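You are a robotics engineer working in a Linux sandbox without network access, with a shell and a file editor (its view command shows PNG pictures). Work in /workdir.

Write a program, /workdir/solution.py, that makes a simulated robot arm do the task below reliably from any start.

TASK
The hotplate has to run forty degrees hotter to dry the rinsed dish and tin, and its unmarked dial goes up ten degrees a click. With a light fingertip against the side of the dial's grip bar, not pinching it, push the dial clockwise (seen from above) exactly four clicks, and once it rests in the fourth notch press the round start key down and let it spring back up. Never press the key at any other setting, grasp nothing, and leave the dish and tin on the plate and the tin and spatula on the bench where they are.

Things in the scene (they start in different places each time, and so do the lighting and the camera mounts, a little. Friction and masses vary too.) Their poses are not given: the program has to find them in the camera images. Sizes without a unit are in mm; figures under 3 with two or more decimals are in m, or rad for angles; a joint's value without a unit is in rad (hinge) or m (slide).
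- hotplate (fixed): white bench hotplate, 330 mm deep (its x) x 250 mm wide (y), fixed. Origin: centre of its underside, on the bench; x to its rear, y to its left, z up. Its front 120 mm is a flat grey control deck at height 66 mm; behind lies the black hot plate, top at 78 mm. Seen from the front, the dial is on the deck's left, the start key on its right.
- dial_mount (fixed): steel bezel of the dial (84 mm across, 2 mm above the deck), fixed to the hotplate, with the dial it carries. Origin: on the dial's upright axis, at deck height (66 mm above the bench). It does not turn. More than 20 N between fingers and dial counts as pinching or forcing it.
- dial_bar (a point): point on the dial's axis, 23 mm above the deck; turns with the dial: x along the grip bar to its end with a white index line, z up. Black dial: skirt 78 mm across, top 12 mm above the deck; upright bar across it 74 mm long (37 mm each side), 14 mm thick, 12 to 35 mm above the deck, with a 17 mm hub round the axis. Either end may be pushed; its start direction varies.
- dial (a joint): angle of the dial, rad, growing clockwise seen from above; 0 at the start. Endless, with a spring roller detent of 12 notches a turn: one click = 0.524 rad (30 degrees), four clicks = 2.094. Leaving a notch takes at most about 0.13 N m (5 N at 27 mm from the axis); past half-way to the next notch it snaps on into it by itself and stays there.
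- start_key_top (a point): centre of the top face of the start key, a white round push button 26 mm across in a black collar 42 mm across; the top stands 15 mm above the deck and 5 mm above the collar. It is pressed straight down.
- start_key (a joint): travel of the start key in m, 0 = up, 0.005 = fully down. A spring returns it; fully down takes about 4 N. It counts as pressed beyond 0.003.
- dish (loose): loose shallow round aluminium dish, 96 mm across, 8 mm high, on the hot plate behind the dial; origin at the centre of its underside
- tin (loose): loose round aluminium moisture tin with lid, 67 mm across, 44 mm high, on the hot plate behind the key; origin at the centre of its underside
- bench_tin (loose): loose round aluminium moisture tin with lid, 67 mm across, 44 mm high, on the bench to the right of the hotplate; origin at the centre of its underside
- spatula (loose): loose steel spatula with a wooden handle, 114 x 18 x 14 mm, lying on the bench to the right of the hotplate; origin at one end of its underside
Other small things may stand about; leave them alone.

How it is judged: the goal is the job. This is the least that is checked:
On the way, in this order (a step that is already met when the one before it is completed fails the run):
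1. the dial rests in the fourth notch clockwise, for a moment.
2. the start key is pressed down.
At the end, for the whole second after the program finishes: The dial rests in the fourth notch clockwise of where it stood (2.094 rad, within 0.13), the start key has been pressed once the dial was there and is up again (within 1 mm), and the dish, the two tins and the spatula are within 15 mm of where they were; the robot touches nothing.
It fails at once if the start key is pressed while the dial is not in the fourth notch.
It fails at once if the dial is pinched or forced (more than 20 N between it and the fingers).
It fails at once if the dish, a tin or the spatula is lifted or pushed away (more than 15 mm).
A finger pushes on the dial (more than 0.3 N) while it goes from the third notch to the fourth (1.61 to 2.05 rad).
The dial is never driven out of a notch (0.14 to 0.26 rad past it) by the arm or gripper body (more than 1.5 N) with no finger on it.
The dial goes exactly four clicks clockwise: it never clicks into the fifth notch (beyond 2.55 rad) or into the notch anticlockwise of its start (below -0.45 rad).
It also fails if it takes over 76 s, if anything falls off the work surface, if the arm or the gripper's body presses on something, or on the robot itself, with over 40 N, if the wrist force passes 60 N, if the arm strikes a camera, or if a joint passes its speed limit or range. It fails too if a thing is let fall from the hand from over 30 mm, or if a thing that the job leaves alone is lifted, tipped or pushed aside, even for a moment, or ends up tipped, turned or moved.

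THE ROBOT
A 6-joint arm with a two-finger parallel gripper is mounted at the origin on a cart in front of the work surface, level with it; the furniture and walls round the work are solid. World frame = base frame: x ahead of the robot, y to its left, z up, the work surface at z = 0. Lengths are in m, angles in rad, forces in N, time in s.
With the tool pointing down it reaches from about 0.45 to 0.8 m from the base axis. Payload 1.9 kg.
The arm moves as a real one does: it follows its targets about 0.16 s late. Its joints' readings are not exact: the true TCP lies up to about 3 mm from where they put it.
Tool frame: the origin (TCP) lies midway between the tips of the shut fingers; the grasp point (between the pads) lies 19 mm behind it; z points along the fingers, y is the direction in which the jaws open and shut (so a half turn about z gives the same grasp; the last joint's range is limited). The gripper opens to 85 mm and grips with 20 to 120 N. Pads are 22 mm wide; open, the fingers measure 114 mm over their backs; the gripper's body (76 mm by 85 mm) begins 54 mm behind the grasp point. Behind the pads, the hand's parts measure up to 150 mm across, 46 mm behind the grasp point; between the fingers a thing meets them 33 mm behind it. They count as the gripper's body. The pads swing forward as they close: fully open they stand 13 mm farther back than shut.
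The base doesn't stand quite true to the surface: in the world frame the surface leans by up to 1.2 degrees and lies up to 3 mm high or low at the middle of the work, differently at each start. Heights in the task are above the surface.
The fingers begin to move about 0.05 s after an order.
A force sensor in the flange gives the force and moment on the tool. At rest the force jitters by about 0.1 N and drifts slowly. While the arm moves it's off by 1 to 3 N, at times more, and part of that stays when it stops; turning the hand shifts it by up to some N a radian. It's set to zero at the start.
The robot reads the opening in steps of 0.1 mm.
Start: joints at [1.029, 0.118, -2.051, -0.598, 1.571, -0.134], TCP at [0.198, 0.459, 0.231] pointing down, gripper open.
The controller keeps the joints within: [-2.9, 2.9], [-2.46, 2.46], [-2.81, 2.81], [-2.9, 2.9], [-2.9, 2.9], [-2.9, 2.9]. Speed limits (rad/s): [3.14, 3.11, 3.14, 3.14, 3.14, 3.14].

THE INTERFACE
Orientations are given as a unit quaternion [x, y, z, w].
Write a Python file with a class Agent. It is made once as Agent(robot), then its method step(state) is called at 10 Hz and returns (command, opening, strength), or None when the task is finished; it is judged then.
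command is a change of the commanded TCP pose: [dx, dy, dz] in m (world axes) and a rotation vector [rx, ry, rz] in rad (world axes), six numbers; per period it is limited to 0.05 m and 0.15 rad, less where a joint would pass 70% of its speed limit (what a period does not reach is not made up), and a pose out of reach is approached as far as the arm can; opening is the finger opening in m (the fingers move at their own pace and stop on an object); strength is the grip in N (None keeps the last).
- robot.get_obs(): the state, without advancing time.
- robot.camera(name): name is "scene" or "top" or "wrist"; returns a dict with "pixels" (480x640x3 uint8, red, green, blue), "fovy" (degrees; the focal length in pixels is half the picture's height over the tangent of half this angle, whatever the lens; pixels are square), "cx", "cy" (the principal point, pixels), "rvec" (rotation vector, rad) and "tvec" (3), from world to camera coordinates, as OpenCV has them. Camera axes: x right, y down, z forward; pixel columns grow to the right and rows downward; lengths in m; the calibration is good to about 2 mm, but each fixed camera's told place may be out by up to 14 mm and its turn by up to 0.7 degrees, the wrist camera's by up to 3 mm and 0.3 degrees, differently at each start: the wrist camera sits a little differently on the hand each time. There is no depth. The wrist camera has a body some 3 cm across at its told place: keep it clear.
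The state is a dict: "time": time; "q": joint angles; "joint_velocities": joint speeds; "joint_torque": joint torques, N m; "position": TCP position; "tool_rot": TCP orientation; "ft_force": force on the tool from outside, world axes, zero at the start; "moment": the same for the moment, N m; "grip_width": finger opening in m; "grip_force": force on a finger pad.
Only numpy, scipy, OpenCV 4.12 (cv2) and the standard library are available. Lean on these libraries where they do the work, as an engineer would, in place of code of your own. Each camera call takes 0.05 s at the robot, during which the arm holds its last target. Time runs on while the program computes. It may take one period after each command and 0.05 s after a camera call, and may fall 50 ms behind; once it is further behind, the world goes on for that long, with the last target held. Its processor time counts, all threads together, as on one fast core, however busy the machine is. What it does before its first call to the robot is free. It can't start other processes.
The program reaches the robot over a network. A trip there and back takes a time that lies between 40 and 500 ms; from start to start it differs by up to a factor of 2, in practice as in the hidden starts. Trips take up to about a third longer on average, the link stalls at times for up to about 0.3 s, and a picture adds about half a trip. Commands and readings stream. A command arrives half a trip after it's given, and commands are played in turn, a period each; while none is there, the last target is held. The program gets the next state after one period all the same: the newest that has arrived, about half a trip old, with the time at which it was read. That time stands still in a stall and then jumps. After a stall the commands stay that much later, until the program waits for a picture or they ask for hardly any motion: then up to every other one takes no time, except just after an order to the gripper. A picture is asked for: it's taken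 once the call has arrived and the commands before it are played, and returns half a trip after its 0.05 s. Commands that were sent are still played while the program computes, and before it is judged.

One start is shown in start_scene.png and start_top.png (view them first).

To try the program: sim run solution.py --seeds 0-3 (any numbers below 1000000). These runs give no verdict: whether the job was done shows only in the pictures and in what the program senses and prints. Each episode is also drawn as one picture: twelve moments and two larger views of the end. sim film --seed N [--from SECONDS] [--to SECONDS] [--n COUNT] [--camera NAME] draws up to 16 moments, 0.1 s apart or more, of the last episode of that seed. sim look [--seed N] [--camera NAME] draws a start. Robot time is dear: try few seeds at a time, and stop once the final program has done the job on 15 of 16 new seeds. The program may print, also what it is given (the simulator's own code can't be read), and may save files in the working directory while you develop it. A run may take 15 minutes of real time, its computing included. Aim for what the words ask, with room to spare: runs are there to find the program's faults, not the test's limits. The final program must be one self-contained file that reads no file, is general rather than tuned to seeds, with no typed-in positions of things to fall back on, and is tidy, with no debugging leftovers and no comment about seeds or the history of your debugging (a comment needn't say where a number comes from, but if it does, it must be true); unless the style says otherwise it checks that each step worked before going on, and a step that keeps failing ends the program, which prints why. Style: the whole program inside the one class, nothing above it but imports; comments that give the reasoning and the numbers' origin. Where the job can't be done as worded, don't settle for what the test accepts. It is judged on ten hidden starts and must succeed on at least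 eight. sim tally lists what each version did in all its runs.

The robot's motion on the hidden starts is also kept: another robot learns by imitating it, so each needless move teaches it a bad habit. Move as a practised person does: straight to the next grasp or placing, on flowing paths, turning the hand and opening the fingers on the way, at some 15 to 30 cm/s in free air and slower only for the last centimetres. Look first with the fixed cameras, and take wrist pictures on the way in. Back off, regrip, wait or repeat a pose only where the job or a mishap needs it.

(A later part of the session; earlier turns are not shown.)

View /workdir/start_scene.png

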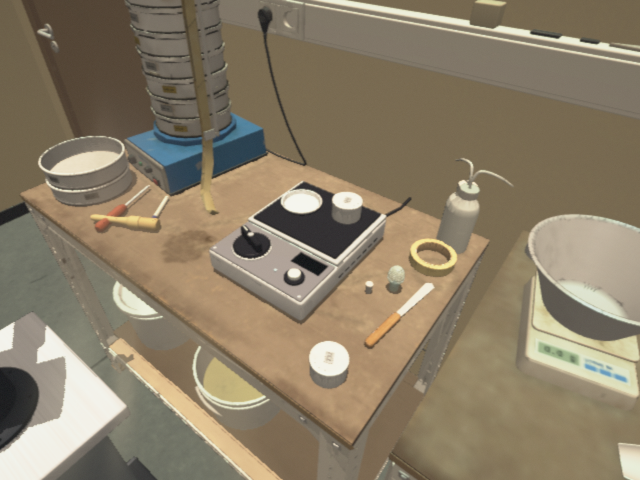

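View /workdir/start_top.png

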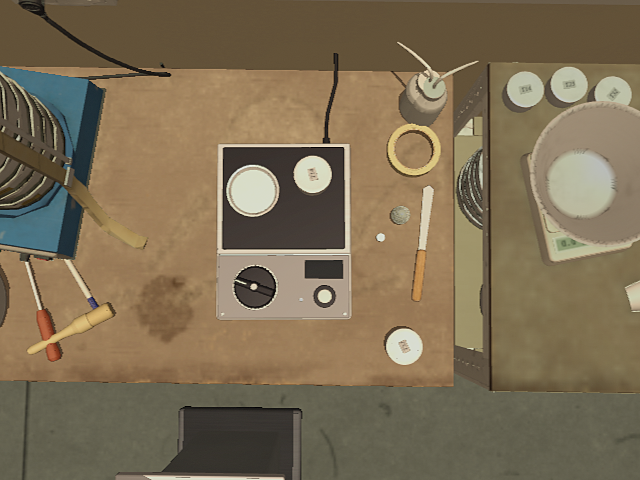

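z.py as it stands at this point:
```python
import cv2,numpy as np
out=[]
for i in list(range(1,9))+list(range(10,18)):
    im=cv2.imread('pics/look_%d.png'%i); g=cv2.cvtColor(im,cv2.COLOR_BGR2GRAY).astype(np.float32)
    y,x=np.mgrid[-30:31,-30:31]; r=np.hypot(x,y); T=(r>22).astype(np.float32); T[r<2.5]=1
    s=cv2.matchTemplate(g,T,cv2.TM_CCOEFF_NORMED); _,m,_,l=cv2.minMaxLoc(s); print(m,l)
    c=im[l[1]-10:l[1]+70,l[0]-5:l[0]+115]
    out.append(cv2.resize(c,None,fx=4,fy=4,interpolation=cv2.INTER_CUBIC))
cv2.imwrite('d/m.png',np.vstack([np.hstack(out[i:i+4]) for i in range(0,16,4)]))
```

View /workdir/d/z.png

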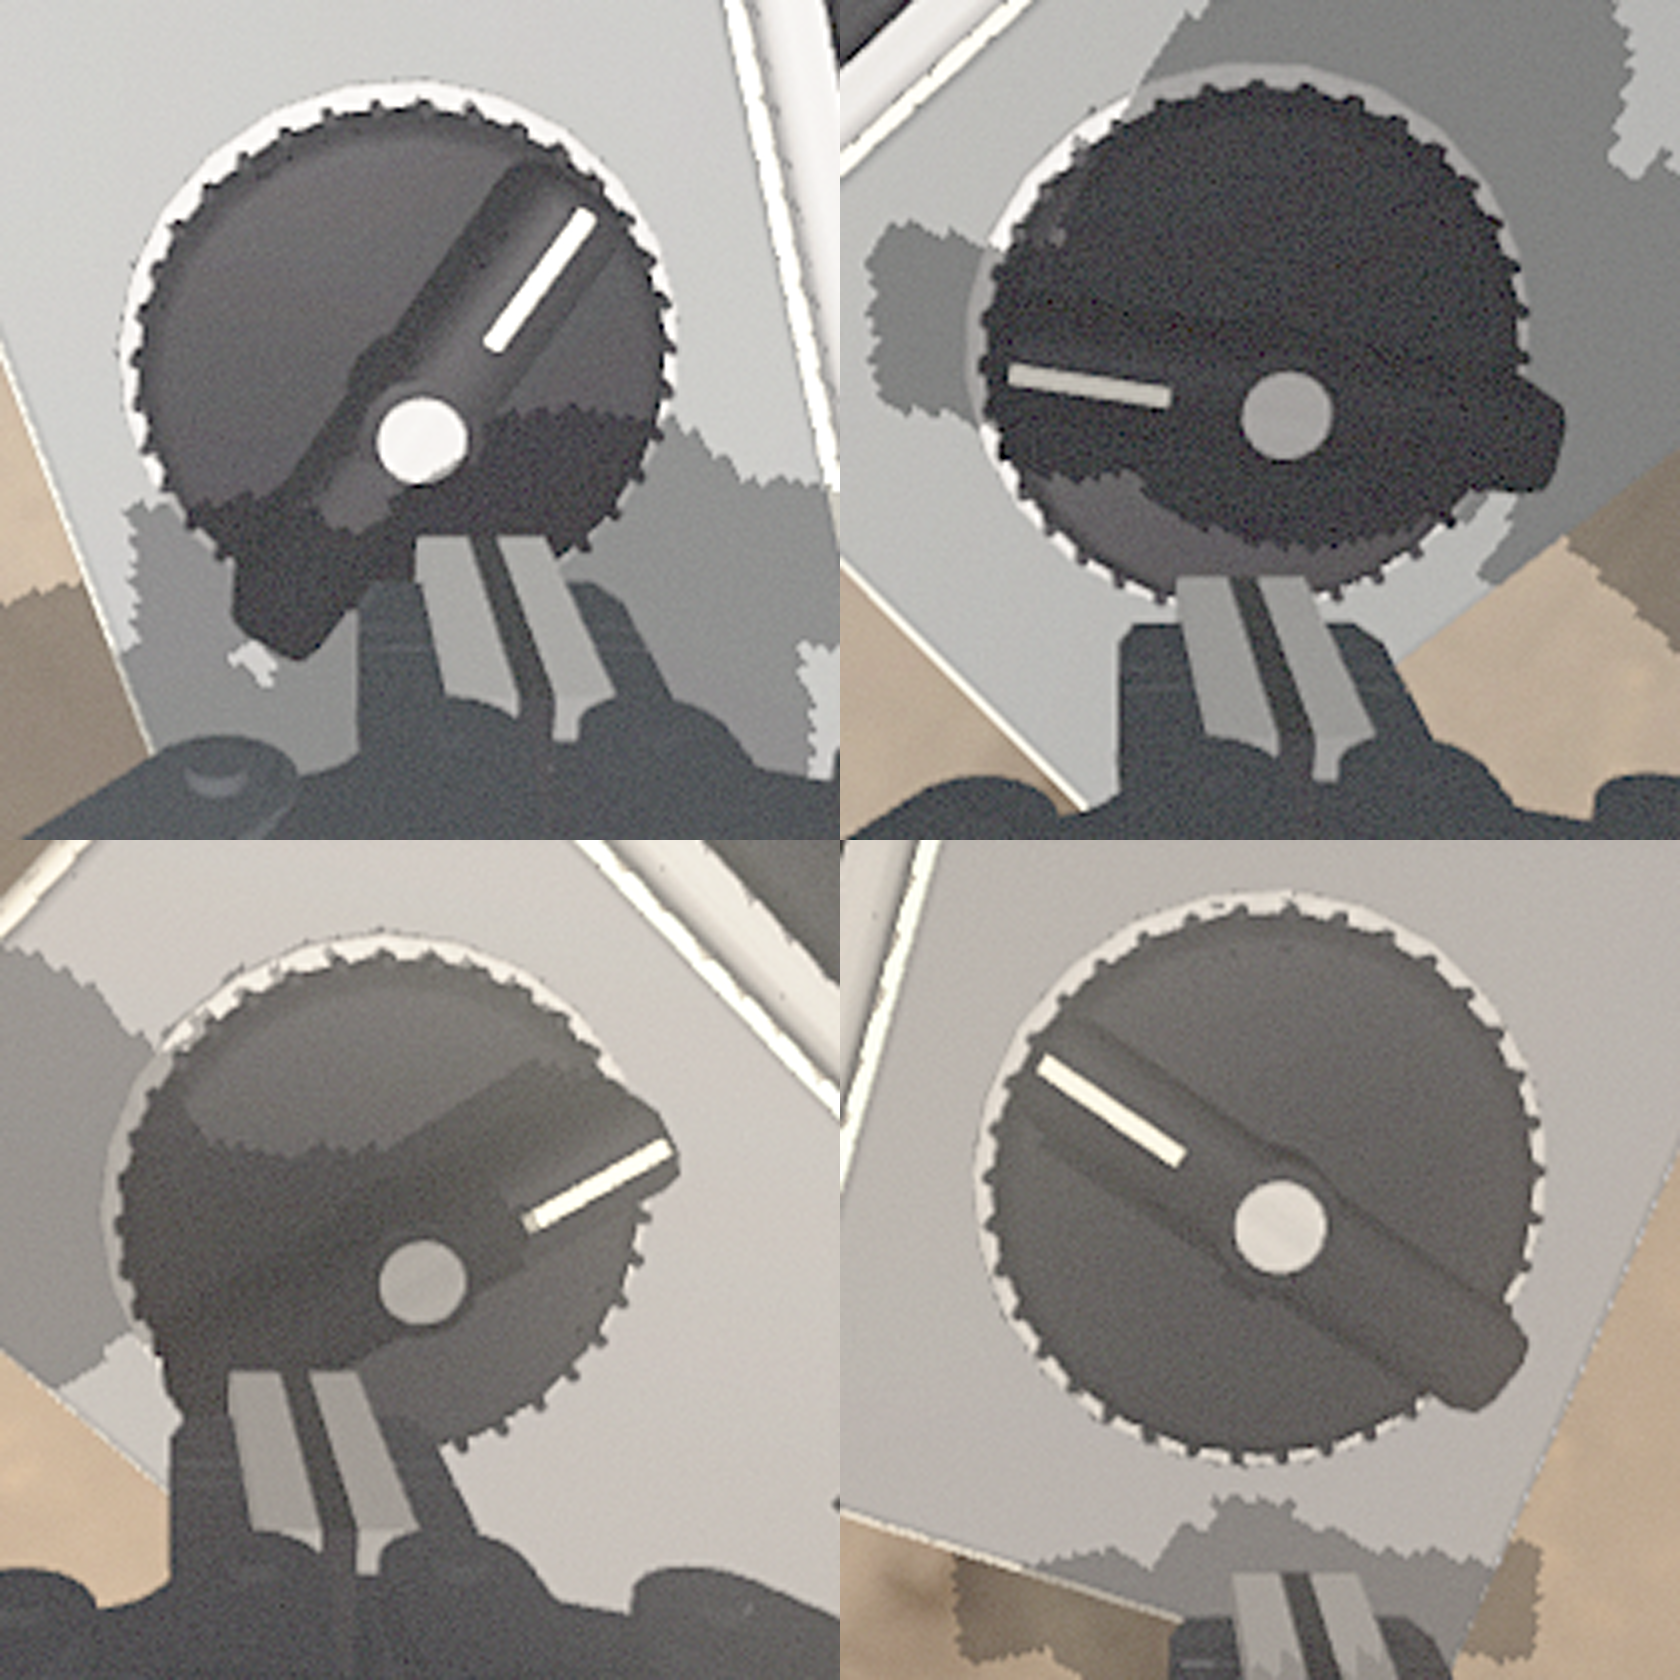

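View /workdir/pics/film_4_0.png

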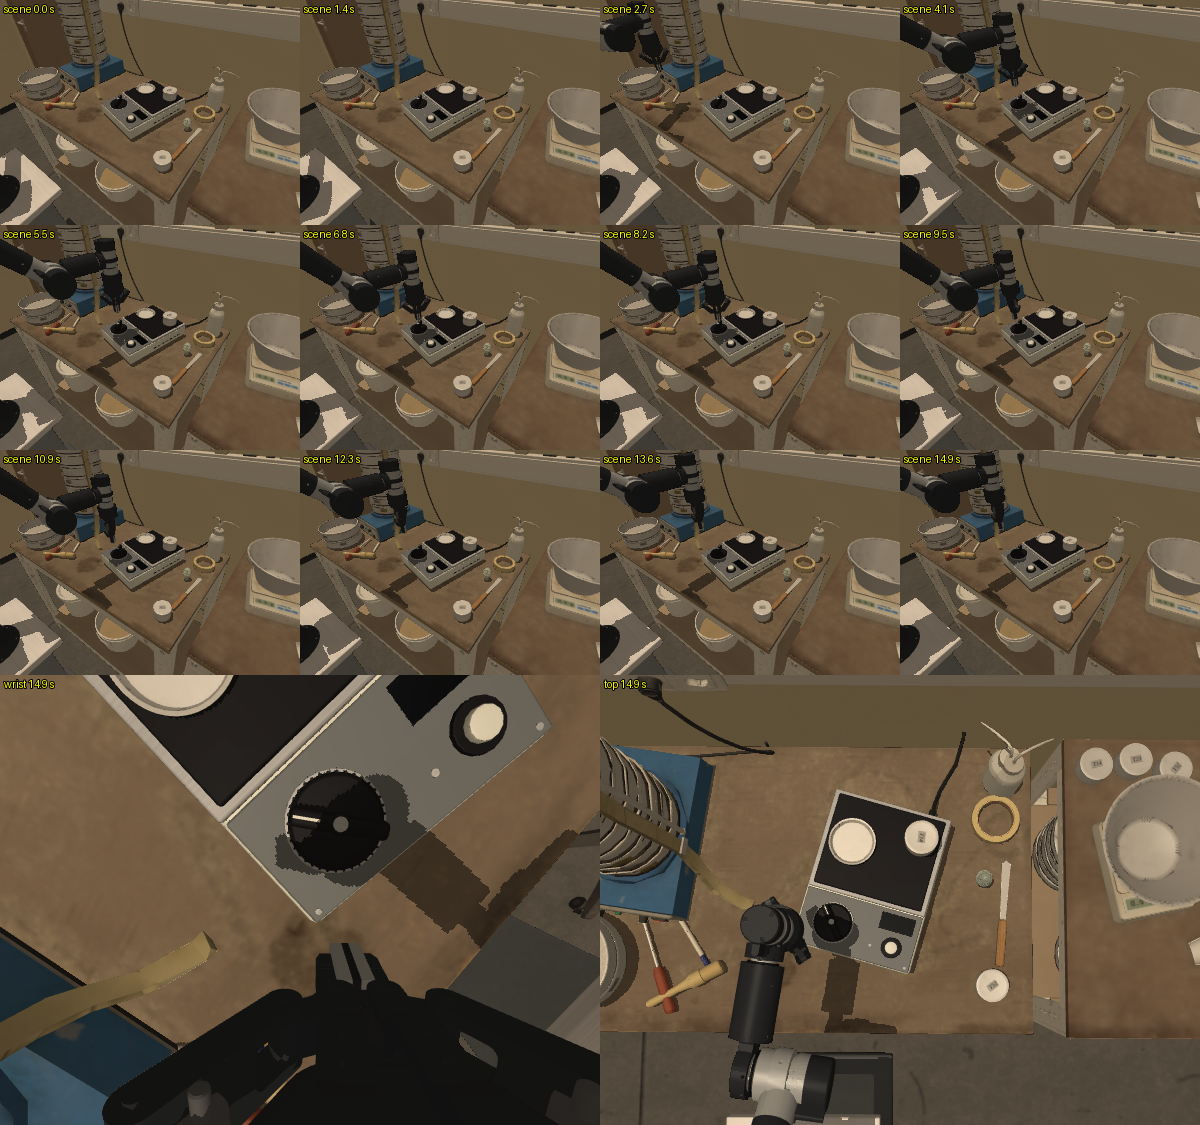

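```bash
cd /workdir; cat > solution.py <<'E'
import cv2
import numpy as np
from scipy.optimize import least_squares
from scipy.spatial.transform import Rotation


class Agent:
    """Turns the hotplate's dial four clicks with a shut fingertip, then presses the start key.

    The job is the generator `job`, which yields one command a period. The hand always points
    down, so its pose is a position and a heading (the direction of the tool's x axis, on whose
    side the wrist camera sits). Lengths are in m; angles in rad, anticlockwise seen from above.
    """

    class Failed(Exception):
        """A step did not work; the message says why."""

    PERIOD = 0.1

    # Sizes from the task's description; heights are above the deck.
    DECK = 0.066                    # the deck itself, above the bench
    BEZEL_TOP = 0.002
    SKIRT_RADIUS, SKIRT_TOP = 0.039, 0.012
    BAR_HALF, BAR_TOP = 0.007, 0.035
    KEY_RADIUS, COLLAR_RADIUS, KEY_TOP, KEY_TRAVEL = 0.013, 0.021, 0.015, 0.005
    TURN = np.radians(4 * 30)

    # The shut fingertips' leading corner on the side away from the dial's axis, forward and to
    # the left of the TCP: half the pads' 22 mm width, and a pad's thickness as the wrist camera
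    # shows it.
    CORNER = np.array([0.011, 0.007])
    # The hand is turned in by this much, so that this corner alone touches the bar.
    TOE_IN = np.radians(12)
    # Far out for leverage (under 5 N), yet 9 mm inside the bar's end.
    PUSH_RADIUS = 0.028
    # The tip runs 11 mm above the skirt and 12 mm below the bar's top.
    PUSH_HEIGHT = 0.023
    # The finger comes down 8 mm from the bar, twice the error of the wrist camera's mount.
    LEAD_IN = 0.008 / PUSH_RADIUS
    # The detent finishes the last click from 15 degrees short. Stopping a little short leaves
    # more room towards the fifth notch, which, unlike a missing click, cannot be put right.
    STOP_SHORT = np.radians(4)

    def __init__(self, robot):
        self.robot = robot
        self.state = None
        self.target = None          # commanded TCP position
        self.rotation = None        # commanded tool orientation
        self.heading = None         # its heading, not wrapped
        self.commands = self.job()

    def step(self, state):
        self.state = state
        try:
            return next(self.commands, None)
        except self.Failed as why:
            print("stopped:", why)
            return None

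    # ------------------------------------------------------------------ the job

    def job(self):
        self.target = np.array(self.state["position"])
        self.rotation = Rotation.from_quat(self.state["tool_rot"])
        forward = self.rotation.apply([1, 0, 0])
        self.heading = np.arctan2(forward[1], forward[0])

        rough_dial, rough_bar, to_key = yield from self.look("top", self.survey)

        # Either end of the bar will do. Starting at a heading of -45 to 135 degrees needs little
        # turning on the way and keeps the last joint inside its range through the whole push.
        _, heading = self.push_pose(rough_dial, rough_bar + self.LEAD_IN)
        end = rough_bar - np.pi * np.round((heading - np.radians(45)) / np.pi)
        entry, heading = self.push_pose(rough_dial, end + self.LEAD_IN)

        # The top camera may be 3 cm out, so measure again from a little above and behind the
        # entry point, where the fingers do not hide the dial.
        view = entry - 0.015 * self.direction(heading) + [0, 0, 0.050]
        yield from self.swing(view, heading)
        dial, bar = yield from self.look("wrist", lambda cam: self.measure_dial(cam, rough_dial))
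        end += self.wrap(bar - rough_bar)

        yield from self.turn_dial(dial, end, bar)
        yield from self.press_key(dial + to_key + [0, 0, self.KEY_TOP])

    def turn_dial(self, dial, end, bar):
        """Push the bar's end (direction `end`) round until its index (`bar`) has gone four clicks."""
        angle = end + self.LEAD_IN
        entry, heading = self.push_pose(dial, angle)
        # Be over the entry point before the tip gets down to the bar's top.
        above = entry + [0, 0, 0.035]
        yield from self.guarded(self.curve([above, above, entry], heading, 0.12), 8.0)

        goal = end - self.TURN + self.STOP_SHORT
        for _ in range(3):
            # Turning the hand 120 degrees shifts the force reading by some 7 N, and the detent
            # takes 5 N, so only a reading well above their sum is a jam.
            yield from self.guarded(self.arc(dial, angle, goal), 18.0)
            angle = goal
            now = yield from self.look("wrist", lambda cam: self.bar_direction(cam, dial))
            missing = self.wrap(now - (bar - self.TURN))
            print(f"dial turned by {np.degrees(self.TURN - missing):.1f} degrees")
            # Within 15 degrees the detent centres the dial in the notch; 10 leaves a margin.
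            if abs(missing) < np.radians(10):
                return
            if not 0 < missing < np.radians(45):
                break
            goal -= np.radians(10)
        yield from self.rise()
        raise self.Failed("the dial is not in the fourth notch, so the key is left alone")

    def press_key(self, key):
        """Leave the bar, hop to the key's top `key`, press it by feel and let it come up."""
        # Backing off while rising keeps the finger from dragging on the bar; the curve then
        # stays above the bar's top until the dial is behind it.
        back = self.target - 0.006 * self.direction(self.heading)
        start = key + [0, 0, 0.007]
        up = np.array([0, 0, 0.050])
        yield from self.curve([back + up / 2, back + up, start + up, start + up, start], self.heading, 0.18)
        log = []
        for i in range(60):
            s = self.state
            print("K", round(s["time"], 2), np.round((self.target[2]-key[2])*1e3, 1), np.round((s["position"][2]-key[2])*1e3, 2), np.round(s["ft_force"], 2))
            if i == 5: base = s["ft_force"][2]
            if i > 5 and s["ft_force"][2] - base > 8: break
            z = max(self.target[2] - 0.0008, min(self.target[2], s["position"][2] - 0.003))
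            yield self.command(np.r_[key[:2], z], self.heading)
        for c in self.rise():
            s = self.state
            print("U", round(s["time"], 2), np.round((self.target[2]-key[2])*1e3, 1), np.round((s["position"][2]-key[2])*1e3, 2), np.round(s["ft_force"], 2))
            yield c

    def push_pose(self, dial, angle):
        """TCP position and heading at which the fingertip touches a bar end pointing at `angle`."""
        corner = (dial + self.PUSH_RADIUS * self.direction(angle)
                  + self.BAR_HALF * self.direction(angle + np.pi / 2))
        heading = angle - np.pi / 2 - self.TOE_IN
        tcp = (corner - self.CORNER[0] * self.direction(heading)
               - self.CORNER[1] * self.direction(heading + np.pi / 2))
        return tcp + [0, 0, self.PUSH_HEIGHT], heading

    # ------------------------------------------------------------------ motion

    def command(self, position, heading):
        """The command that moves the commanded pose to this one, fingers shut."""
        rotation = Rotation.from_euler("xz", [np.pi, heading])
        change = np.r_[position - self.target, (rotation * self.rotation.inv()).as_rotvec()]
        self.target, self.rotation, self.heading = position, rotation, heading
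        return change, 0.0, 20.0

    def progress(self, duration):
        """Share of the way done at each period, starting and ending gently; it peaks at 1.5 times
        the mean speed."""
        time = np.linspace(0, 1, int(np.ceil(duration / self.PERIOD)) + 1)[1:]
        return time * time * (3 - 2 * time)

    def swing(self, goal, heading):
        """Swing round the base, as a straight line would cut inside the arm's reach."""
        start, first = self.target, self.heading
        radii = [np.hypot(*p[:2]) for p in (start, goal)]
        bearings = [np.arctan2(p[1], p[0]) for p in (start, goal)]
        for u in self.progress(np.linalg.norm(goal - start) / 0.21):
            # Reaching out and coming down late keeps the hand clear of what stands on the bench.
            position = (np.interp(u ** 3, [0, 1], radii)
                        * self.direction(np.interp(u, [0, 1], bearings)))
            position[2] = np.interp(u ** 3, [0, 1], [start[2], goal[2]])
            yield self.command(position, first + u * (heading - first))

    def curve(self, points, heading, speed):
        """Follow the Bezier curve from the present target through the control points."""
        u = np.linspace(0, 1, 100)[:, None]
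        path = np.array([self.target, *points])[:, None, :]
        while len(path) > 1:
            path = (1 - u) * path[:-1] + u * path[1:]
        path = path[0]
        along = np.r_[0, np.cumsum(np.linalg.norm(np.diff(path, axis=0), axis=1))]
        first = self.heading
        # The added 0.2 s keeps short moves from being jerky.
        for share in self.progress(along[-1] / speed + 0.2):
            position = np.array([np.interp(share * along[-1], along, axis) for axis in path.T])
            yield self.command(position, first + share * (heading - first))

    def arc(self, dial, start, goal):
        """Circle the dial, the hand turning with the bar so that the fingertip does not slide."""
        # 0.8 rad/s on average stays under the limit of 0.15 rad a period.
        for u in self.progress(abs(goal - start) / 0.8 + 0.2):
            yield self.command(*self.push_pose(dial, start + u * (goal - start)))

    def rise(self):
        yield from self.curve([self.target + [0, 0, 0.040]], self.heading, 0.12)

    def guarded(self, move, limit):
        """Play a move, but give up if the force changes by more than `limit` N."""
        before = np.array(self.state["ft_force"])
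        for command in move:
            yield command
            print("G", round(self.state["time"], 2), np.round(self.rotation.inv().apply(self.state["ft_force"] - before), 1), np.round(self.state["position"][2]*1e3,1))
            if np.linalg.norm(self.state["ft_force"] - before) > limit:
                yield from self.rise()
                raise self.Failed("the finger met more force than the dial should give")

    # ------------------------------------------------------------------ vision

    def look(self, camera, measure):
        """Apply `measure` to a picture, trying up to three pictures."""
        for _ in range(3):
            try:
                return measure(self.robot.camera(camera))
            except self.Failed as why:
                reason = why
            yield self.command(self.target, self.heading)
        raise self.Failed(f"{reason} in the {camera} camera's picture")

    def survey(self, cam):
        """From the top camera: the dial, its index's direction and the step from dial to key."""
        scale = 0.0015              # about the camera's own resolution
        reach = np.array([0.62, 0.0, self.DECK])        # middle of the arm's reach
        dial = self.find_dial(cam, reach, 0.35, scale)
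        bar = self.bar_direction(cam, dial)

        # The key is a white disc in a black ring on the grey deck, less than a deck's width away.
        key = self.find_rings(cam, dial + [0, 0, self.KEY_TOP], 0.22, 0.001, "start key",
                              [(self.KEY_RADIUS, 1.0), (self.COLLAR_RADIUS, 0.0), (0.027, 0.7)])
        return dial, bar, np.r_[(key - dial)[:2], 0]

    def find_dial(self, cam, near, half, scale):
        """The dial's axis at deck height, to a few mm: a black disc on the light deck."""
        lift = np.array([0, 0, self.SKIRT_TOP])
        rings = [(self.SKIRT_RADIUS, 0.0), (0.050, 1.0)]
        return self.find_rings(cam, near + lift, half, scale, "dial", rings) - lift

    def measure_dial(self, cam, rough):
        """From the wrist camera: the dial's axis at the deck's true height, and its index's direction."""
        dial = self.find_dial(cam, rough, 0.095, 0.001)

        # The rim is the steepest rise in brightness along each ray from the axis.
        angles = np.linspace(0, 2 * np.pi, 240, endpoint=False)
        radii = np.arange(0.032, 0.047, 0.0001)
        rays = (dial + [0, 0, self.SKIRT_TOP / 2]
                + self.direction(angles)[:, None, :] * radii[None, :, None])
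        slope = cv2.Sobel(cv2.GaussianBlur(self.sample(cam, rays), (15, 1), 3), -1, 1, 0, ksize=1)
        rim = rays[np.arange(len(rays)), slope.argmax(axis=1)]

        # The skirt's known size gives its distance. Its outline is the lower edge on the side
        # facing the camera and the upper edge on the far side: whichever sticks out more.
        eye = self.eye(cam)

        def outside(axis):
            cuts = [self.at_height(eye, rim, axis[2] + h) for h in (self.BEZEL_TOP, self.SKIRT_TOP)]
            return np.min([np.linalg.norm((c - axis)[:, :2], axis=1) for c in cuts], axis=0) - self.SKIRT_RADIUS

        # The robust loss discounts the knurling's ribs and the bar's overhanging end.
        fit = least_squares(outside, dial, loss="cauchy", f_scale=0.0004, x_scale=0.001)
        self.dbg = (np.mean(np.abs(fit.fun) < 0.001), np.median(np.abs(fit.fun)))
        if np.mean(np.abs(fit.fun) < 0.001) < 0.5 or abs(fit.x[2] - self.DECK) > 0.015:
            raise self.Failed("the dial's rim does not fit")
        return fit.x, self.bar_direction(cam, fit.x)

    def bar_direction(self, cam, dial):
        """Direction from the hub's bright cap to the white index line, both on the bar's top."""
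        # In the pictures the cap is 11 mm across and the line runs from 15 to 34 mm off the axis.
        cap = self.find_rings(cam, dial + [0, 0, self.BAR_TOP], 0.022, 0.0003, "dial's cap",
                              [(0.0055, 1.0), (0.012, 0.0)])
        angles = np.radians(np.arange(0, 360, 0.5))
        radii = np.linspace(0.018, 0.030, 13)
        rays = cap + self.direction(angles)[:, None, :] * radii[None, :, None]
        bright = self.sample(cam, rays).mean(axis=1)
        # Where the bar overhangs the skirt the deck shows beside it. The line differs from that
        # in being dark on both sides: 10 degrees off is still on the bar.
        ridge = bright - np.maximum(np.roll(bright, 20), np.roll(bright, -20))
        peak = angles[ridge.argmax()]
        self.dbg2 = ridge.max(), cap
        if ridge.max() < 0.3:
            raise self.Failed("no index line")
        offsets = self.wrap(angles - peak)
        weights = np.clip(ridge - ridge.max() / 3, 0, None) * (np.abs(offsets) < np.radians(10))
        return peak + np.average(offsets, weights=weights)

    def find_rings(self, cam, centre, half, scale, name, rings):
        """Best match for concentric (outer radius, brightness) rings in the level square that
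        reaches `half` from `centre`, resampled at `scale` m a pixel."""
        n, m = int(half / scale), int(rings[-1][0] / scale)
        x, y = np.mgrid[-n:n + 1, -n:n + 1] * scale
        grid = centre + np.dstack([x, y, np.zeros_like(x)])
        radius = np.hypot(x, y)[n - m:n + m + 1, n - m:n + m + 1]
        pattern = np.select([radius <= r for r, _ in rings], [level for _, level in rings])
        # Zero-mean inside the outer ring and zero beyond, so that only the round patch counts.
        inside = radius <= rings[-1][0]
        pattern = (pattern - pattern[inside].mean()) * inside
        kernel = (pattern / np.sum(pattern ** 2)).astype(np.float32)
        contrast = cv2.matchTemplate(self.sample(cam, grid), kernel, cv2.TM_CCORR)
        _, best, _, (col, row) = cv2.minMaxLoc(contrast)
        self.__dict__.setdefault("sc", {})[name] = round(best, 2)
        if best < 0.4:
            raise self.Failed(f"no {name}")
        return grid[row + m, col + m]

    def sample(self, cam, points):
        """Log brightness at a 2-D array of world points; in logs, contrast survives a shadow."""
        focal = cam["pixels"].shape[0] / 2 / np.tan(np.radians(cam["fovy"]) / 2)
        local = points @ cv2.Rodrigues(np.asarray(cam["rvec"], float))[0].T + cam["tvec"]
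        pixels = focal * local[..., :2] / local[..., 2:] + [cam["cx"], cam["cy"]]
        grey = cv2.cvtColor(cam["pixels"], cv2.COLOR_RGB2GRAY).astype(np.float32)
        values = cv2.remap(grey, pixels.astype(np.float32), None, cv2.INTER_LINEAR,
                           borderMode=cv2.BORDER_REPLICATE)
        return np.log(values + 20)  # the offset keeps noise in black areas small

    # ------------------------------------------------------------------ geometry

    @staticmethod
    def eye(cam):
        return -Rotation.from_rotvec(cam["rvec"]).inv().apply(cam["tvec"])

    @staticmethod
    def at_height(eye, points, height):
        """Where the lines of sight to `points` cross the level plane at `height`."""
        return eye + (points - eye) * (height - eye[2]) / (points[:, 2:] - eye[2])

    @staticmethod
    def direction(angle):
        return np.stack([np.cos(angle), np.sin(angle), np.zeros_like(angle)], axis=-1)

    @staticmethod
    def wrap(angle):
        return (angle + np.pi) % (2 * np.pi) - np.pi
E
cat > t.py <<'E'
import pickle,glob,cv2,numpy as np,time
from solution import Agent
np.set_printoptions(precision=1,suppress=True,linewidth=200)
a=Agent(None)
for f in sorted(glob.glob('d/probe*')):
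    log,pics=pickle.load(open(f,'rb'))
    t=time.process_time(); D,b,k=a.survey(pics[0][1]); print(D*1e3,np.degrees(b),k*1e3,a.sc,time.process_time()-t)
    top=pics[0][1]
    for n,c,o,p,h in pics[2:]:
        t=time.process_time()
        try: d,b=a.measure_dial(c,D)
        except a.Failed as e: print(e,a.dbg); continue
        print(p[2],d*1e3,round(np.degrees(b),1),np.array(a.dbg)*100,round(a.dbg2[0],2),(a.dbg2[1]-d)*1e3,a.sc,round(time.process_time()-t,3))
for i in list(range(1,9))+list(range(10,18)):
    top['pixels']=cv2.imread('pics/look_%d.png'%i)[...,::-1].copy()
    D,b,k=a.survey(top); print(D*1e3,round(np.degrees(b)),k*1e3,np.linalg.norm(k),a.sc,a.dbg2[0])
E
python3 t.py
```

```text
[558.5 -61.5  66. ] 23.958252068532413 [ -52. -118.    0.] {'dial': 0.85, "dial's cap": 1.19, 'start key': 1.01} 0.05869737999999991
0.17 [550.8 -68.3  61.3] 23.9 [75.  0.] 1.44 [-0.6 -2.4 35. ] {'dial': 0.85, "dial's cap": 1.43, 'start key': 1.01} 0.023
0.17 [550.8 -68.3  61.4] 23.6 [77.1  0. ] 1.42 [-0.6 -2.1 35. ] {'dial': 0.85, "dial's cap": 1.4, 'start key': 1.01} 0.017
0.13 [550.8 -68.1  62.4] 23.5 [65.   0.1] 1.34 [-0.6 -2.4 35. ] {'dial': 0.78, "dial's cap": 1.43, 'start key': 1.01} 0.017
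0.13 [550.8 -68.2  62.5] 23.0 [67.1  0.1] 1.34 [-0.6 -2.1 35. ] {'dial': 0.78, "dial's cap": 1.44, 'start key': 1.01} 0.017
0.13 [549.4 -63.8  62.9] 23.6 [69.2  0. ] 1.33 [-2.1  0.6 35. ] {'dial': 0.84, "dial's cap": 1.14, 'start key': 1.01} 0.017
0.13 [549.6 -63.7  62.7] 23.4 [71.7  0. ] 1.34 [-2.1  0.6 35. ] {'dial': 0.88, "dial's cap": 1.14, 'start key': 1.01} 0.017
0.2 [550.1 -64.1  61.6] 23.9 [77.5  0. ] 1.45 [-0.9 -0.6 35. ] {'dial': 0.9, "dial's cap": 1.14, 'start key': 1.01} 0.017
0.2 [550.1 -64.1  61.5] 23.7 [78.3  0. ] 1.42 [-0.9 -0.6 35. ] {'dial': 0.89, "dial's cap": 1.13, 'start key': 1.01} 0.021
[503. -39.  66.] 358.2211174291182 [  15. -126.    0.] {'dial': 0.92, "dial's cap": 1.2, 'start key': 1.11} 0.049244859999999946
0.17 [511.6 -58.1  58.9] -0.7 [64.2  0.1] 1.29 [ 0.9 -2.4 35. ] {'dial': 0.76, "dial's cap": 0.83, 'start key': 1.11} 0.019
0.17 [511.6 -58.   59.2] 358.9 [70.4  0.1] 1.3 [ 0.6 -2.1 35. ] {'dial': 0.78, "dial's cap": 0.77, 'start key': 1.11} 0.022
0.13 [511.6 -58.1  63.1] 358.4 [55.8  0.1] 1.23 [ 0.6 -0.6 35. ] {'dial': 0.7, "dial's cap": 0.85, 'start key': 1.11} 0.019
0.13 [511.6 -58.   62.8] 358.5 [57.1  0.1] 1.22 [ 0.3 -0.9 35. ] {'dial': 0.7, "dial's cap": 0.86, 'start key': 1.11} 0.018
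0.13 [515.  -54.6  59.9] 358.3 [73.3  0. ] 1.31 [-0.6  0.6 35. ] {'dial': 0.74, "dial's cap": 1.16, 'start key': 1.11} 0.016
0.13 [515.1 -54.6  59.8] 358.1 [74.2  0. ] 1.31 [-0.6  0.6 35. ] {'dial': 0.74, "dial's cap": 1.15, 'start key': 1.11} 0.018
0.2 [515.3 -54.8  59.2] 357.9 [73.8  0. ] 1.22 [ 0.3 -0.3 35. ] {'dial': 0.73, "dial's cap": 1.11, 'start key': 1.11} 0.017
0.2 [515.3 -54.7  59.3] 358.5 [76.7  0. ] 1.2 [ 0.3 -0.6 35. ] {'dial': 0.72, "dial's cap": 1.09, 'start key': 1.11} 0.02
[519.5 -69.   66. ] 23 [ -52. -116.    0.] 0.12712198865656563 {'dial': 0.83, "dial's cap": 1.2, 'start key': 1.0} 1.3348169
[503. -39.  66.] 358 [  15. -126.    0.] 0.1268897158953396 {'dial': 0.92, "dial's cap": 1.2, 'start key': 1.11} 1.3845325
[495.5 -61.5  66. ] 272 [ -42. -117.    0.] 0.12431009613060395 {'dial': 0.78, "dial's cap": 1.06, 'start key': 1.03} 1.4183016
[465.5 -97.5  66. ] 304 [ -12. -125.    0.] 0.12557467897629682 {'dial': 0.67, "dial's cap": 0.9, 'start key': 0.69} 1.3197556
[525.5 -30.   66. ] 292 [ -44. -118.    0.] 0.12593649193144932 {'dial': 0.9, "dial's cap": 1.19, 'start key': 0.97} 1.2841954
[528.5 -24.   66. ] 275 [ -32. -121.    0.] 0.12515989773086267 {'dial': 0.8, "dial's cap": 1.1, 'start key': 0.77} 1.3398714
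[518. -63.  66.] 324 [ -29. -121.    0.] 0.12442668524074729 {'dial': 0.67, "dial's cap": 0.93, 'start key': 0.73} 0.9989672
[528.5  12.   66. ] 46 [ -36. -123.    0.] 0.12816005617976298 {'dial': 0.78, "dial's cap": 1.05, 'start key': 0.86} 1.409481
[467.  -31.5  66. ] 349 [   5. -126.    0.] 0.12609916732476864 {'dial': 0.85, "dial's cap": 1.14, 'start key': 0.82} 1.2120085
[ 528.5 -114.    66. ] 78 [  -1. -124.    0.] 0.12400403219250572 {'dial': 0.89, "dial's cap": 1.14, 'start key': 0.88} 1.4162841
[552.5 -51.   66. ] 48 [ -39. -118.    0.] 0.12427791436936815 {'dial': 0.65, "dial's cap": 0.85, 'start key': 0.79} 1.12182
[462.5 -37.5  66. ] 280 [ -52. -117.    0.] 0.12803515142334934 {'dial': 0.9, "dial's cap": 1.23, 'start key': 1.16} 1.3794127
[494.   3.  66.] 281 [ -43. -117.    0.] 0.1246515142306743 {'dial': 0.79, "dial's cap": 1.2, 'start key': 0.84} 1.431355
[551. -24.  66.] 267 [ -33. -123.    0.] 0.12734991166074675 {'dial': 0.62, "dial's cap": 0.9, 'start key': 0.72} 1.1551242
[501.5 -96.   66. ] 49 [   9. -128.    0.] 0.12831601614763452 {'dial': 0.79, "dial's cap": 1.05, 'start key': 0.94} 1.4151702
[533. -15.  66.] 318 [ -50. -116.    0.] 0.12631706139710502 {'dial': 0.6, "dial's cap": 0.8, 'start key': 0.65} 0.77244186
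```

```bash
cd /workdir; cat > b.py <<'E'
import pickle,glob,cv2,numpy as np
from solution import Agent
from scipy.optimize import least_squares
np.set_printoptions(precision=2,suppress=True,linewidth=200)
a=Agent(None); V=[]
for s,f in enumerate(sorted(glob.glob('d/probe*'))):
    log,pics=pickle.load(open(f,'rb')); D,b,k=a.survey(pics[0][1]); caps=[]
    for n,c,o,p,h in pics[3::2]:
        d,b=a.measure_dial(c,D); eye=a.eye(c)
        cap=a.find_rings(c,a.dbg2[1],0.014,0.0001,'c',[(0.0055, 1.0), (0.009, 0.0)])
        angles = np.linspace(0, 2 * np.pi, 240, endpoint=False); radii = np.arange(0.032, 0.047, 0.0001)
        rays = d + [0, 0, .006] + a.direction(angles)[:, None, :] * radii[None, :, None]
        slope = cv2.Sobel(cv2.GaussianBlur(a.sample(c, rays), (15, 1), 3), -1, 1, 0, ksize=1)
        rim = rays[np.arange(len(rays)), slope.argmax(axis=1)]
        V.append((s,h>0,eye,cap,rim,d)); caps.append((eye,cap))
    for i in (0,2):
        A=[];B=[]
        for e,c in caps[i:i+2]:
            u=(c-e)/np.linalg.norm(c-e);P=np.eye(3)-np.outer(u,u);A.append(P);B.append(P@e)
        print('cap',np.linalg.lstsq(np.vstack(A),np.hstack(B),rcond=None)[0]*1e3)
def res(x,capH):
    x=x/1e3; R,hl,hh=x[:3]; out=[]
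    for s,hp,eye,cap,rim,d in V:
        ax=np.r_[x[3+s*4+hp*2:5+s*4+hp*2],x[11+s]]
        out.append(np.min([np.linalg.norm((a.at_height(eye,rim,ax[2]+h)-ax)[:,:2],axis=1) for h in (hl,hh)],axis=0)-R)
        out.append(np.tile((a.at_height(eye,cap[None],ax[2]+capH)-ax)[0,:2],60))
    return np.hstack(out)*1e3
x0=np.r_[39,2,12,V[2][5][:2]*1e3,V[0][5][:2]*1e3,V[6][5][:2]*1e3,V[4][5][:2]*1e3,64,64]
f=least_squares(res,x0,args=(.0355,),loss='cauchy',f_scale=.4); print(f.x,f.cost)
r=f.fun.reshape(8,-1); print(r[:,-2:]); print(np.median(r[:,:240].reshape(8,8,30),axis=2))
E
python3 b.py
```

```text
cap [550.9  -68.29 103.43]
cap [550.34 -64.48 106.26]
cap [512.17 -58.43  98.78]
cap [515.95 -54.56 102.44]
[ 38.67   5.63   6.45 550.31 -64.32 551.11 -67.39 515.74 -54.59 512.   -56.85  70.43  67.44] 208.0003737137593
[[-0.03 -0.18]
 [ 0.07 -0.03]
 [-0.18 -0.2 ]
 [ 0.09 -0.07]
 [ 0.3  -0.16]
 [ 0.07  0.17]
 [ 0.28 -0.02]
 [ 0.24  0.08]]
[[ 0.11 -0.12 -0.05  0.1   0.21 -0.34 -0.29 -0.28]
 [ 0.38  0.06  0.06  0.12  0.03 -3.53 -0.28 -0.16]
 [ 0.16  0.17 -0.85  0.09  0.84 -0.27 -0.04  0.06]
 [ 0.04  0.18  0.02 -0.05  1.01 -0.49 -0.44 -0.15]
 [-0.25 -0.22  0.02  0.36  1.5   0.26 -0.03  1.2 ]
 [-0.08 -0.02  0.15  0.44  1.56  1.25 -0.13  1.51]
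 [-0.4  -0.41 -0.1   0.18  0.38  0.23 -0.18 -0.26]
 [-0.29 -0.23  0.12  0.47  0.46  0.12 -0.26 -0.07]]
```

```bash
cd /workdir; python3 - <<'E'
s=open('solution.py').read()
a=s.index("        # The skirt's known size gives"); b=s.index("        # The robust loss")
s=s[:a]+'''        # The skirt's known size gives its distance: find the axis and the deck height at which
        # the rim's lines of sight cross the skirt's mid-height on a circle of that size.
        eye = self.eye(cam)

        def outside(axis):
            cut = self.at_height(eye, rim, axis[2] + self.SKIRT_TOP / 2)
            return np.linalg.norm((cut - axis)[:, :2], axis=1) - self.SKIRT_RADIUS

'''+s[b:]
s=s.replace("    BEZEL_TOP = 0.002\n","")
s=s.replace('''        end += self.wrap(bar - rough_bar)
''','''        end += self.wrap(bar - rough_bar)
        print("D", rough_dial, dial, np.degrees([rough_bar, bar, heading]), self.dbg, self.dbg2[1]-dial, self.sc)
''')
s=s.replace('''            missing = self.wrap''','''            print("E", self.dbg2[0], self.dbg2[1]-dial, self.sc)
            missing = self.wrap''')
open('solution.py','w').write(s)
E
python3 t.py | head -18; sim run solution.py --seeds 0-1
```

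```text
[558.5 -61.5  66. ] 23.958252068532413 [ -52. -118.    0.] {'dial': 0.85, "dial's cap": 1.19, 'start key': 1.01} 0.06266015999999996
0.17 [550.9 -67.9  68.2] 23.7 [77.9  0. ] 1.45 [ 0.  -0.6 35. ] {'dial': 0.85, "dial's cap": 1.45, 'start key': 1.01} 0.022
0.17 [550.9 -67.9  68.2] 23.8 [78.8  0. ] 1.45 [ 0.  -0.6 35. ] {'dial': 0.85, "dial's cap": 1.42, 'start key': 1.01} 0.019
0.13 [551.  -67.7  68.9] 23.7 [67.5  0. ] 1.35 [ 0.  -0.6 35. ] {'dial': 0.78, "dial's cap": 1.46, 'start key': 1.01} 0.019
0.13 [550.9 -67.7  69.1] 23.8 [68.3  0. ] 1.34 [ 0.  -0.6 35. ] {'dial': 0.78, "dial's cap": 1.46, 'start key': 1.01} 0.021
0.13 [549.9 -64.   69.6] 23.5 [72.1  0. ] 1.35 [-0.3 -0.3 35. ] {'dial': 0.84, "dial's cap": 1.16, 'start key': 1.01} 0.02
0.13 [550.  -63.9  69.4] 23.5 [73.3  0. ] 1.35 [-0.3 -0.3 35. ] {'dial': 0.88, "dial's cap": 1.15, 'start key': 1.01} 0.02
0.2 [550.1 -64.1  67.6] 23.4 [77.5  0. ] 1.46 [-0.3 -0.3 35. ] {'dial': 0.9, "dial's cap": 1.14, 'start key': 1.01} 0.024
0.2 [550.1 -64.1  67.5] 23.6 [78.3  0. ] 1.44 [ 0.  -0.3 35. ] {'dial': 0.89, "dial's cap": 1.14, 'start key': 1.01} 0.022
[503. -39.  66.] 358.2211174291182 [  15. -126.    0.] {'dial': 0.92, "dial's cap": 1.2, 'start key': 1.11} 0.04562891999999996
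0.17 [511.7 -57.4  66.3] 358.9 [77.9  0. ] 1.29 [ 0.6 -0.3 35. ] {'dial': 0.76, "dial's cap": 0.83, 'start key': 1.11} 0.018
0.17 [511.6 -57.4  66.4] 359.0 [77.1  0. ] 1.3 [ 0.6 -0.3 35. ] {'dial': 0.78, "dial's cap": 0.78, 'start key': 1.11} 0.015
0.13 [511.6 -56.6  71.1] 358.6 [55.4  0.1] 1.24 [ 0.6  1.2 35. ] {'dial': 0.7, "dial's cap": 0.84, 'start key': 1.11} 0.019
0.13 [511.7 -57.1  67. ] -1.5 [66.7  0.1] 1.23 [ 0.3  0.  35. ] {'dial': 0.7, "dial's cap": 0.86, 'start key': 1.11} 0.019
0.13 [515.  -54.6  65.9] 358.5 [73.3  0. ] 1.32 [ 0.6  0.  35. ] {'dial': 0.74, "dial's cap": 1.17, 'start key': 1.11} 0.016
0.13 [515.1 -54.6  65.8] 358.5 [74.2  0. ] 1.3 [ 0.6  0.  35. ] {'dial': 0.74, "dial's cap": 1.16, 'start key': 1.11} 0.015
0.2 [515.3 -54.8  65.2] 358.4 [73.8  0. ] 1.22 [ 0.6  0.  35. ] {'dial': 0.73, "dial's cap": 1.11, 'start key': 1.11} 0.016
0.2 [515.3 -54.7  65.3] 358.3 [76.7  0. ] 1.2 [ 0.6  0.  35. ] {'dial': 0.72, "dial's cap": 1.1, 'start key': 1.11} 0.016
seed 0: ran (14.64 s)
  peaks (forces smoothed over 0.04 s; joint_speed as a share of its limit): {'wrist_N': 32.64, 'joint_speed': 0.37}
  printed:
    D [ 0.5585 -0.0615  0.066 ] [ 0.553369   -0.06702502  0.06870485] [ 23.95825207  23.71610072 118.32847479] (np.float64(0.7625), np.float64(0.0002859544245409837)) [ 0.0003 -0.0003  0.035 ] {'dial': 0.86, "dial's cap": 1.35, 'start key': 1.01}
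    G 3.96 [ 0.5 -0.8 -0.8] 139.8
    G 4.05 [ 0.6 -0.8 -0.7] 139.8
    G 4.16 [-0.  -1.  -0.6] 140.2
    G 4.25 [-0.4 -0.4 -1.5] 139.9
    G 4.36 [-0.1 -0.8 -0.5] 134.6
    G 4.44 [-0.2 -0.8 -1.1] 128.1
    G 4.56 [ 0.6  0.  -0.4] 117.2
    G 4.65 [-0.8 -0.4 -0.2] 108.4
    G 4.76 [-1.  -1.1 -0.1] 99.3
    G 4.86 [-1.  -0.8  0. ] 94.4
    G 4.92 [-0.7 -0.6 -0.4] 93.2
    G 5.05 [-0.9 -0.7 -0.6] 92.9
    G 5.16 [-1.  -1.2  0.2] 92.2
    G 5.25 [-1.8 -0.2 -0.7] 91.2
    G 5.34 [-0.5  0.4 -0.5] 90.1
    G 5.42 [-0.4  0.5 -0.1] 89.6
    G 5.55 [ 0.3  1.3 -1.3] 89.6
    G 5.65 [ 0.3  1.3 -0.7] 89.6
    G 5.76 [-2.1  5.5  1.9] 89.8
    G 5.85 [-1.2  4.2  0.6] 89.7
    G 5.96 [ 0.8  3.  -1. ] 89.7
    G 6.06 [ 3.   3.4 -0.2] 89.7
    G 6.15 [ 3.4  3.  -0.7] 89.7
    G 6.26 [-0.4  5.8 -0.1] 89.8
    G 6.36 [ 1.4  4.2 -1.6] 89.7
    G 6.45 [ 4.9  3.  -0.2] 89.7
    G 6.56 [4.5 3.9 0.1] 89.7
    G 6.64 [ 5.9  5.  -0.5] 89.7
    G 6.76 [ 3.5  4.8 -2.6] 89.7
    G 6.86 [ 7.1  4.  -2.4] 89.7
    G 6.96 [ 8.2  3.1 -0.5] 89.7
    G 7.04 [ 9.2  2.9 -0.7] 89.7
    G 7.15 [ 9.8  2.1 -1. ] 90.1
    G 7.26 [6.9 5.3 4.7] 90.5
    G 7.36 [7.7 3.6 2.7] 90.7
    G 7.45 [8.6 2.2 1.6] 91.1
    G 7.55 [10.9  2.1 -0. ] 91.8
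    G 7.66 [10.7  2.9 -0.1] 92.2
    E 1.4412959 [-0.0045  0.0006  0.035 ] {'dial': 0.86, "dial's cap": 1.17, 'start key': 1.01}
    dial turned by 119.5 degrees
    K 9.32 7.0 40.66 [ 5.38 -6.46  0.42]
    K 9.43 7.0 28.52 [ 5.13 -6.2   0.92]
    K 9.51 7.0 20.54 [ 4.78 -6.3  -0.35]
    K 9.63 7.0 12.31 [ 5.65 -6.5   0.09]
    K 9.73 7.0 9.75 [ 5.16 -6.44  0.04]
    K 9.81 6.8 9.16 [ 5.09 -6.63  0.41]
    K 9.93 6.2 8.61 [ 5.43 -6.44  0.45]
    K 10.03 5.6 8.12 [ 5.13 -6.25  0.23]
    K 10.12 5.1 7.77 [ 5.47 -6.39  0.51]
    K 10.22 4.8 7.1 [ 4.94 -6.15  0.56]
    K 10.33 4.1 6.39 [ 5.36 -6.38  0.26]
    K 10.42 3.4 5.92 [ 5.06 -6.31  0.68]
    K 10.51 2.9 5.5 [ 5.19 -6.18  0.5 ]
    K 10.63 2.5 4.83 [ 5.34 -6.52  0.66]
    K 10.72 1.8 4.27 [ 5.21 -6.36  0.86]
    K 10.83 1.3 3.59 [ 4.97 -6.36  0.54]
    K 10.89 0.6 3.34 [ 5.11 -6.33  0.82]
    K 11.03 0.3 2.58 [ 5.12 -6.39  0.4 ]
    K 11.12 -0.4 2.03 [ 4.94 -6.45  0.24]
    K 11.23 -1.0 1.36 [ 4.99 -6.04  0.13]
    K 11.32 -1.6 0.98 [ 4.58 -6.36  0.12]
    K 11.41 -2.0 0.55 [ 5.03 -6.6   0.06]
    K 11.49 -2.5 0.04 [ 4.76 -6.17  0.28]
    K 11.62 -3.0 -0.68 [ 4.08 -5.74  1.98]
    K 11.71 -3.7 -1.1 [ 4.17 -5.61  2.13]
    K 11.82 -4.1 -1.61 [ 4.15 -5.46  2.47]
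    K 11.93 -4.6 -2.16 [ 4.34 -5.36  2.56]
    K 12.01 -5.2 -2.58 [ 4.02 -5.48  2.39]
    K 12.12 -5.6 -3.25 [ 4.02 -5.17  3.13]
    K 12.22 -6.2 -3.68 [ 3.48 -4.73  3.36]
    K 12.33 -6.7 -4.3 [ 3.54 -4.29  4.01]
    K 12.43 -7.3 -4.79 [ 2.98 -4.18  4.11]
    K 12.52 -7.8 -5.16 [ 0.22 -2.51  8.92]
    U 12.52 -4.8 -5.16 [ 0.22 -2.51  8.92]
    U 12.63 2.6 -5.29 [-5.490e+00  1.000e-02  1.669e+01]
    U 12.73 12.2 -5.43 [-10.64   2.16  23.22]
    U 12.83 21.8 -5.52 [-12.33   3.11  26.62]
    U 12.91 29.2 -5.44 [-12.05   2.85  23.49]
    U 13.01 32.2 -3.98 [ 8.55 -8.37  2.83]
seed 1: ran (14.67 s)
  peaks (forces smoothed over 0.04 s; joint_speed as a share of its limit): {'wrist_N': 36.56, 'joint_speed': 0.38}
  printed:
    D [ 0.503 -0.039  0.066] [ 0.5122544  -0.05890705  0.06620029] [358.22111743 358.6837024   92.59134015] (np.float64(0.7583333333333333), np.float64(0.00034691347119013283)) [0.0006 0.     0.035 ] {'dial': 0.74, "dial's cap": 0.77, 'start key': 1.11}
    G 3.68 [ 0.1 -0.4 -0.3] 140.3
    G 3.77 [ 0.3 -0.4 -0.4] 140.1
    G 3.88 [ 0.6 -0.6 -0.5] 139.6
    G 3.97 [ 0.2 -0.8 -0.4] 137.3
    G 4.08 [ 0.4 -0.9 -0.6] 130.7
    G 4.18 [-0.5 -0.8 -1. ] 122.0
    G 4.28 [-0.1 -0.  -0.7] 113.8
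    G 4.38 [-0.3 -0.1 -0.7] 105.1
    G 4.48 [-0.1 -0.5 -0. ] 96.7
    G 4.58 [-0.1  0.1 -0.2] 92.5
    G 4.67 [-0.5 -0.5  0.1] 90.7
    G 4.77 [-0.  -0.4 -0.2] 90.5
    G 4.88 [-0.4 -0.1 -0.4] 90.1
    G 4.98 [-1.5 -0.7 -0.6] 89.4
    G 5.08 [-0.5 -0.9 -0. ] 88.6
    G 5.18 [-1.1 -0.3 -0.5] 87.6
    G 5.25 [-1.2 -0.5  1.1] 87.4
    G 5.38 [-2.3 -0.1  1.1] 87.4
    G 5.47 [-2.4  0.1  0.4] 87.4
    G 5.57 [-5.2  3.5 -0.2] 87.5
    G 5.68 [-7.7  0.9 -0.9] 87.4
    G 5.77 [-6.5  0.8 -0.1] 87.3
    G 5.88 [-4.5  1.2  0.4] 87.3
    G 5.98 [-5.7  2.   0.5] 87.5
    G 6.08 [-4.3  2.8 -0.6] 87.5
    G 6.17 [-10.4   4.2  -2.8] 87.3
    G 6.25 [-9.   2.7 -1. ] 87.3
    G 6.38 [-5.8  3.4  0.7] 87.3
    G 6.48 [-5.1  4.   1.1] 88.1
    G 6.54 [-5.6  3.6  0.5] 89.1
    G 6.67 [-11.7   5.9  -1.4] 89.1
    G 6.77 [-9.   5.2  0.1] 89.1
    G 6.87 [-5.4  4.4  0.4] 89.5
    G 6.97 [-6.5  5.3  0. ] 89.8
    G 7.07 [-10.    9.1  -2.8] 89.7
    G 7.18 [-11.3   6.7  -2.2] 89.6
    G 7.27 [-9.6  5.8 -1.8] 89.6
    G 7.37 [-8.8  5.4 -0.8] 89.6
    E 1.3346395 [0.0024 0.0045 0.035 ] {'dial': 0.74, "dial's cap": 1.22, 'start key': 1.11}
    dial turned by 120.4 degrees
    K 9.15 7.0 40.31 [-6.16  1.59  1.13]
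    K 9.26 7.0 27.91 [-6.13  2.02  0.5 ]
    K 9.34 7.0 19.51 [-6.79  1.51  0.02]
    K 9.44 7.0 13.24 [-6.6   2.01  0.36]
    K 9.53 7.0 10.58 [-6.64  2.19  0.16]
    K 9.61 7.0 9.55 [-6.52  2.39  0.48]
    K 9.72 6.6 8.84 [-6.07  2.03  0.47]
    K 9.81 5.8 8.46 [-6.39  2.04  0.73]
    K 9.91 5.5 8.09 [-6.6   2.08  0.38]
    K 10.05 5.1 7.58 [-6.28  2.28  0.66]
    K 10.15 4.6 6.96 [-6.23  2.03  0.68]
    K 10.25 4.0 6.33 [-6.21  1.9   0.37]
    K 10.33 3.3 5.95 [-6.18  1.96  0.22]
    K 10.45 3.0 5.43 [-6.16  2.18  0.72]
    K 10.54 2.4 4.99 [-6.33  2.01  0.34]
    K 10.64 2.0 4.34 [-6.17  1.84  0.27]
    K 10.72 1.3 3.87 [-6.27  1.88  0.11]
    K 10.85 0.9 3.29 [-6.34  2.26  0.53]
    K 10.93 0.3 2.94 [-6.08  1.96  0.41]
    K 11.06 -0.1 2.25 [-6.33  2.13  0.4 ]
    K 11.14 -0.7 1.77 [-6.07  2.13  0.14]
    K 11.25 -1.2 1.2 [-6.2   1.97  0.43]
    K 11.35 -1.8 0.71 [-6.07  2.03  0.15]
    K 11.46 -2.3 0.22 [-7.07  2.23  1.56]
    K 11.55 -2.8 -0.27 [-7.03  2.22  1.95]
    K 11.62 -3.3 -0.66 [-7.41  2.13  1.78]
    K 11.69 -3.7 -1.04 [-7.69  2.18  1.93]
    K 11.79 -4.0 -1.55 [-7.76  2.26  2.24]
    K 11.93 -4.5 -2.25 [-8.01  2.08  2.88]
    K 12.04 -5.2 -2.77 [-7.96  2.06  3.13]
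    K 12.15 -5.8 -3.19 [-8.62  2.31  3.23]
    K 12.25 -6.2 -3.66 [-8.78  2.56  3.69]
    K 12.36 -6.7 -4.29 [-9.07  2.52  4.1 ]
    K 12.43 -7.3 -4.71 [-9.74  2.21  5.18]
    K 12.52 -7.7 -4.9 [-15.52   5.07  12.75]
    U 12.52 -4.8 -4.9 [-15.52   5.07  12.75]
    U 12.63 2.7 -5.03 [-19.57   7.72  18.51]
    U 12.71 12.3 -5.12 [-23.31   9.36  23.63]
    U 12.84 21.9 -5.23 [-27.63  11.53  29.09]
    U 12.94 29.3 -5.15 [-26.35  11.05  25.03]
    U 13.03 32.3 -4.07 [-3.68  0.52  3.74]
seed 0 drawn, picture: /workdir/pics/film_6_0.png
seed 1 drawn, picture: /workdir/pics/film_6_1.png
2 run
```

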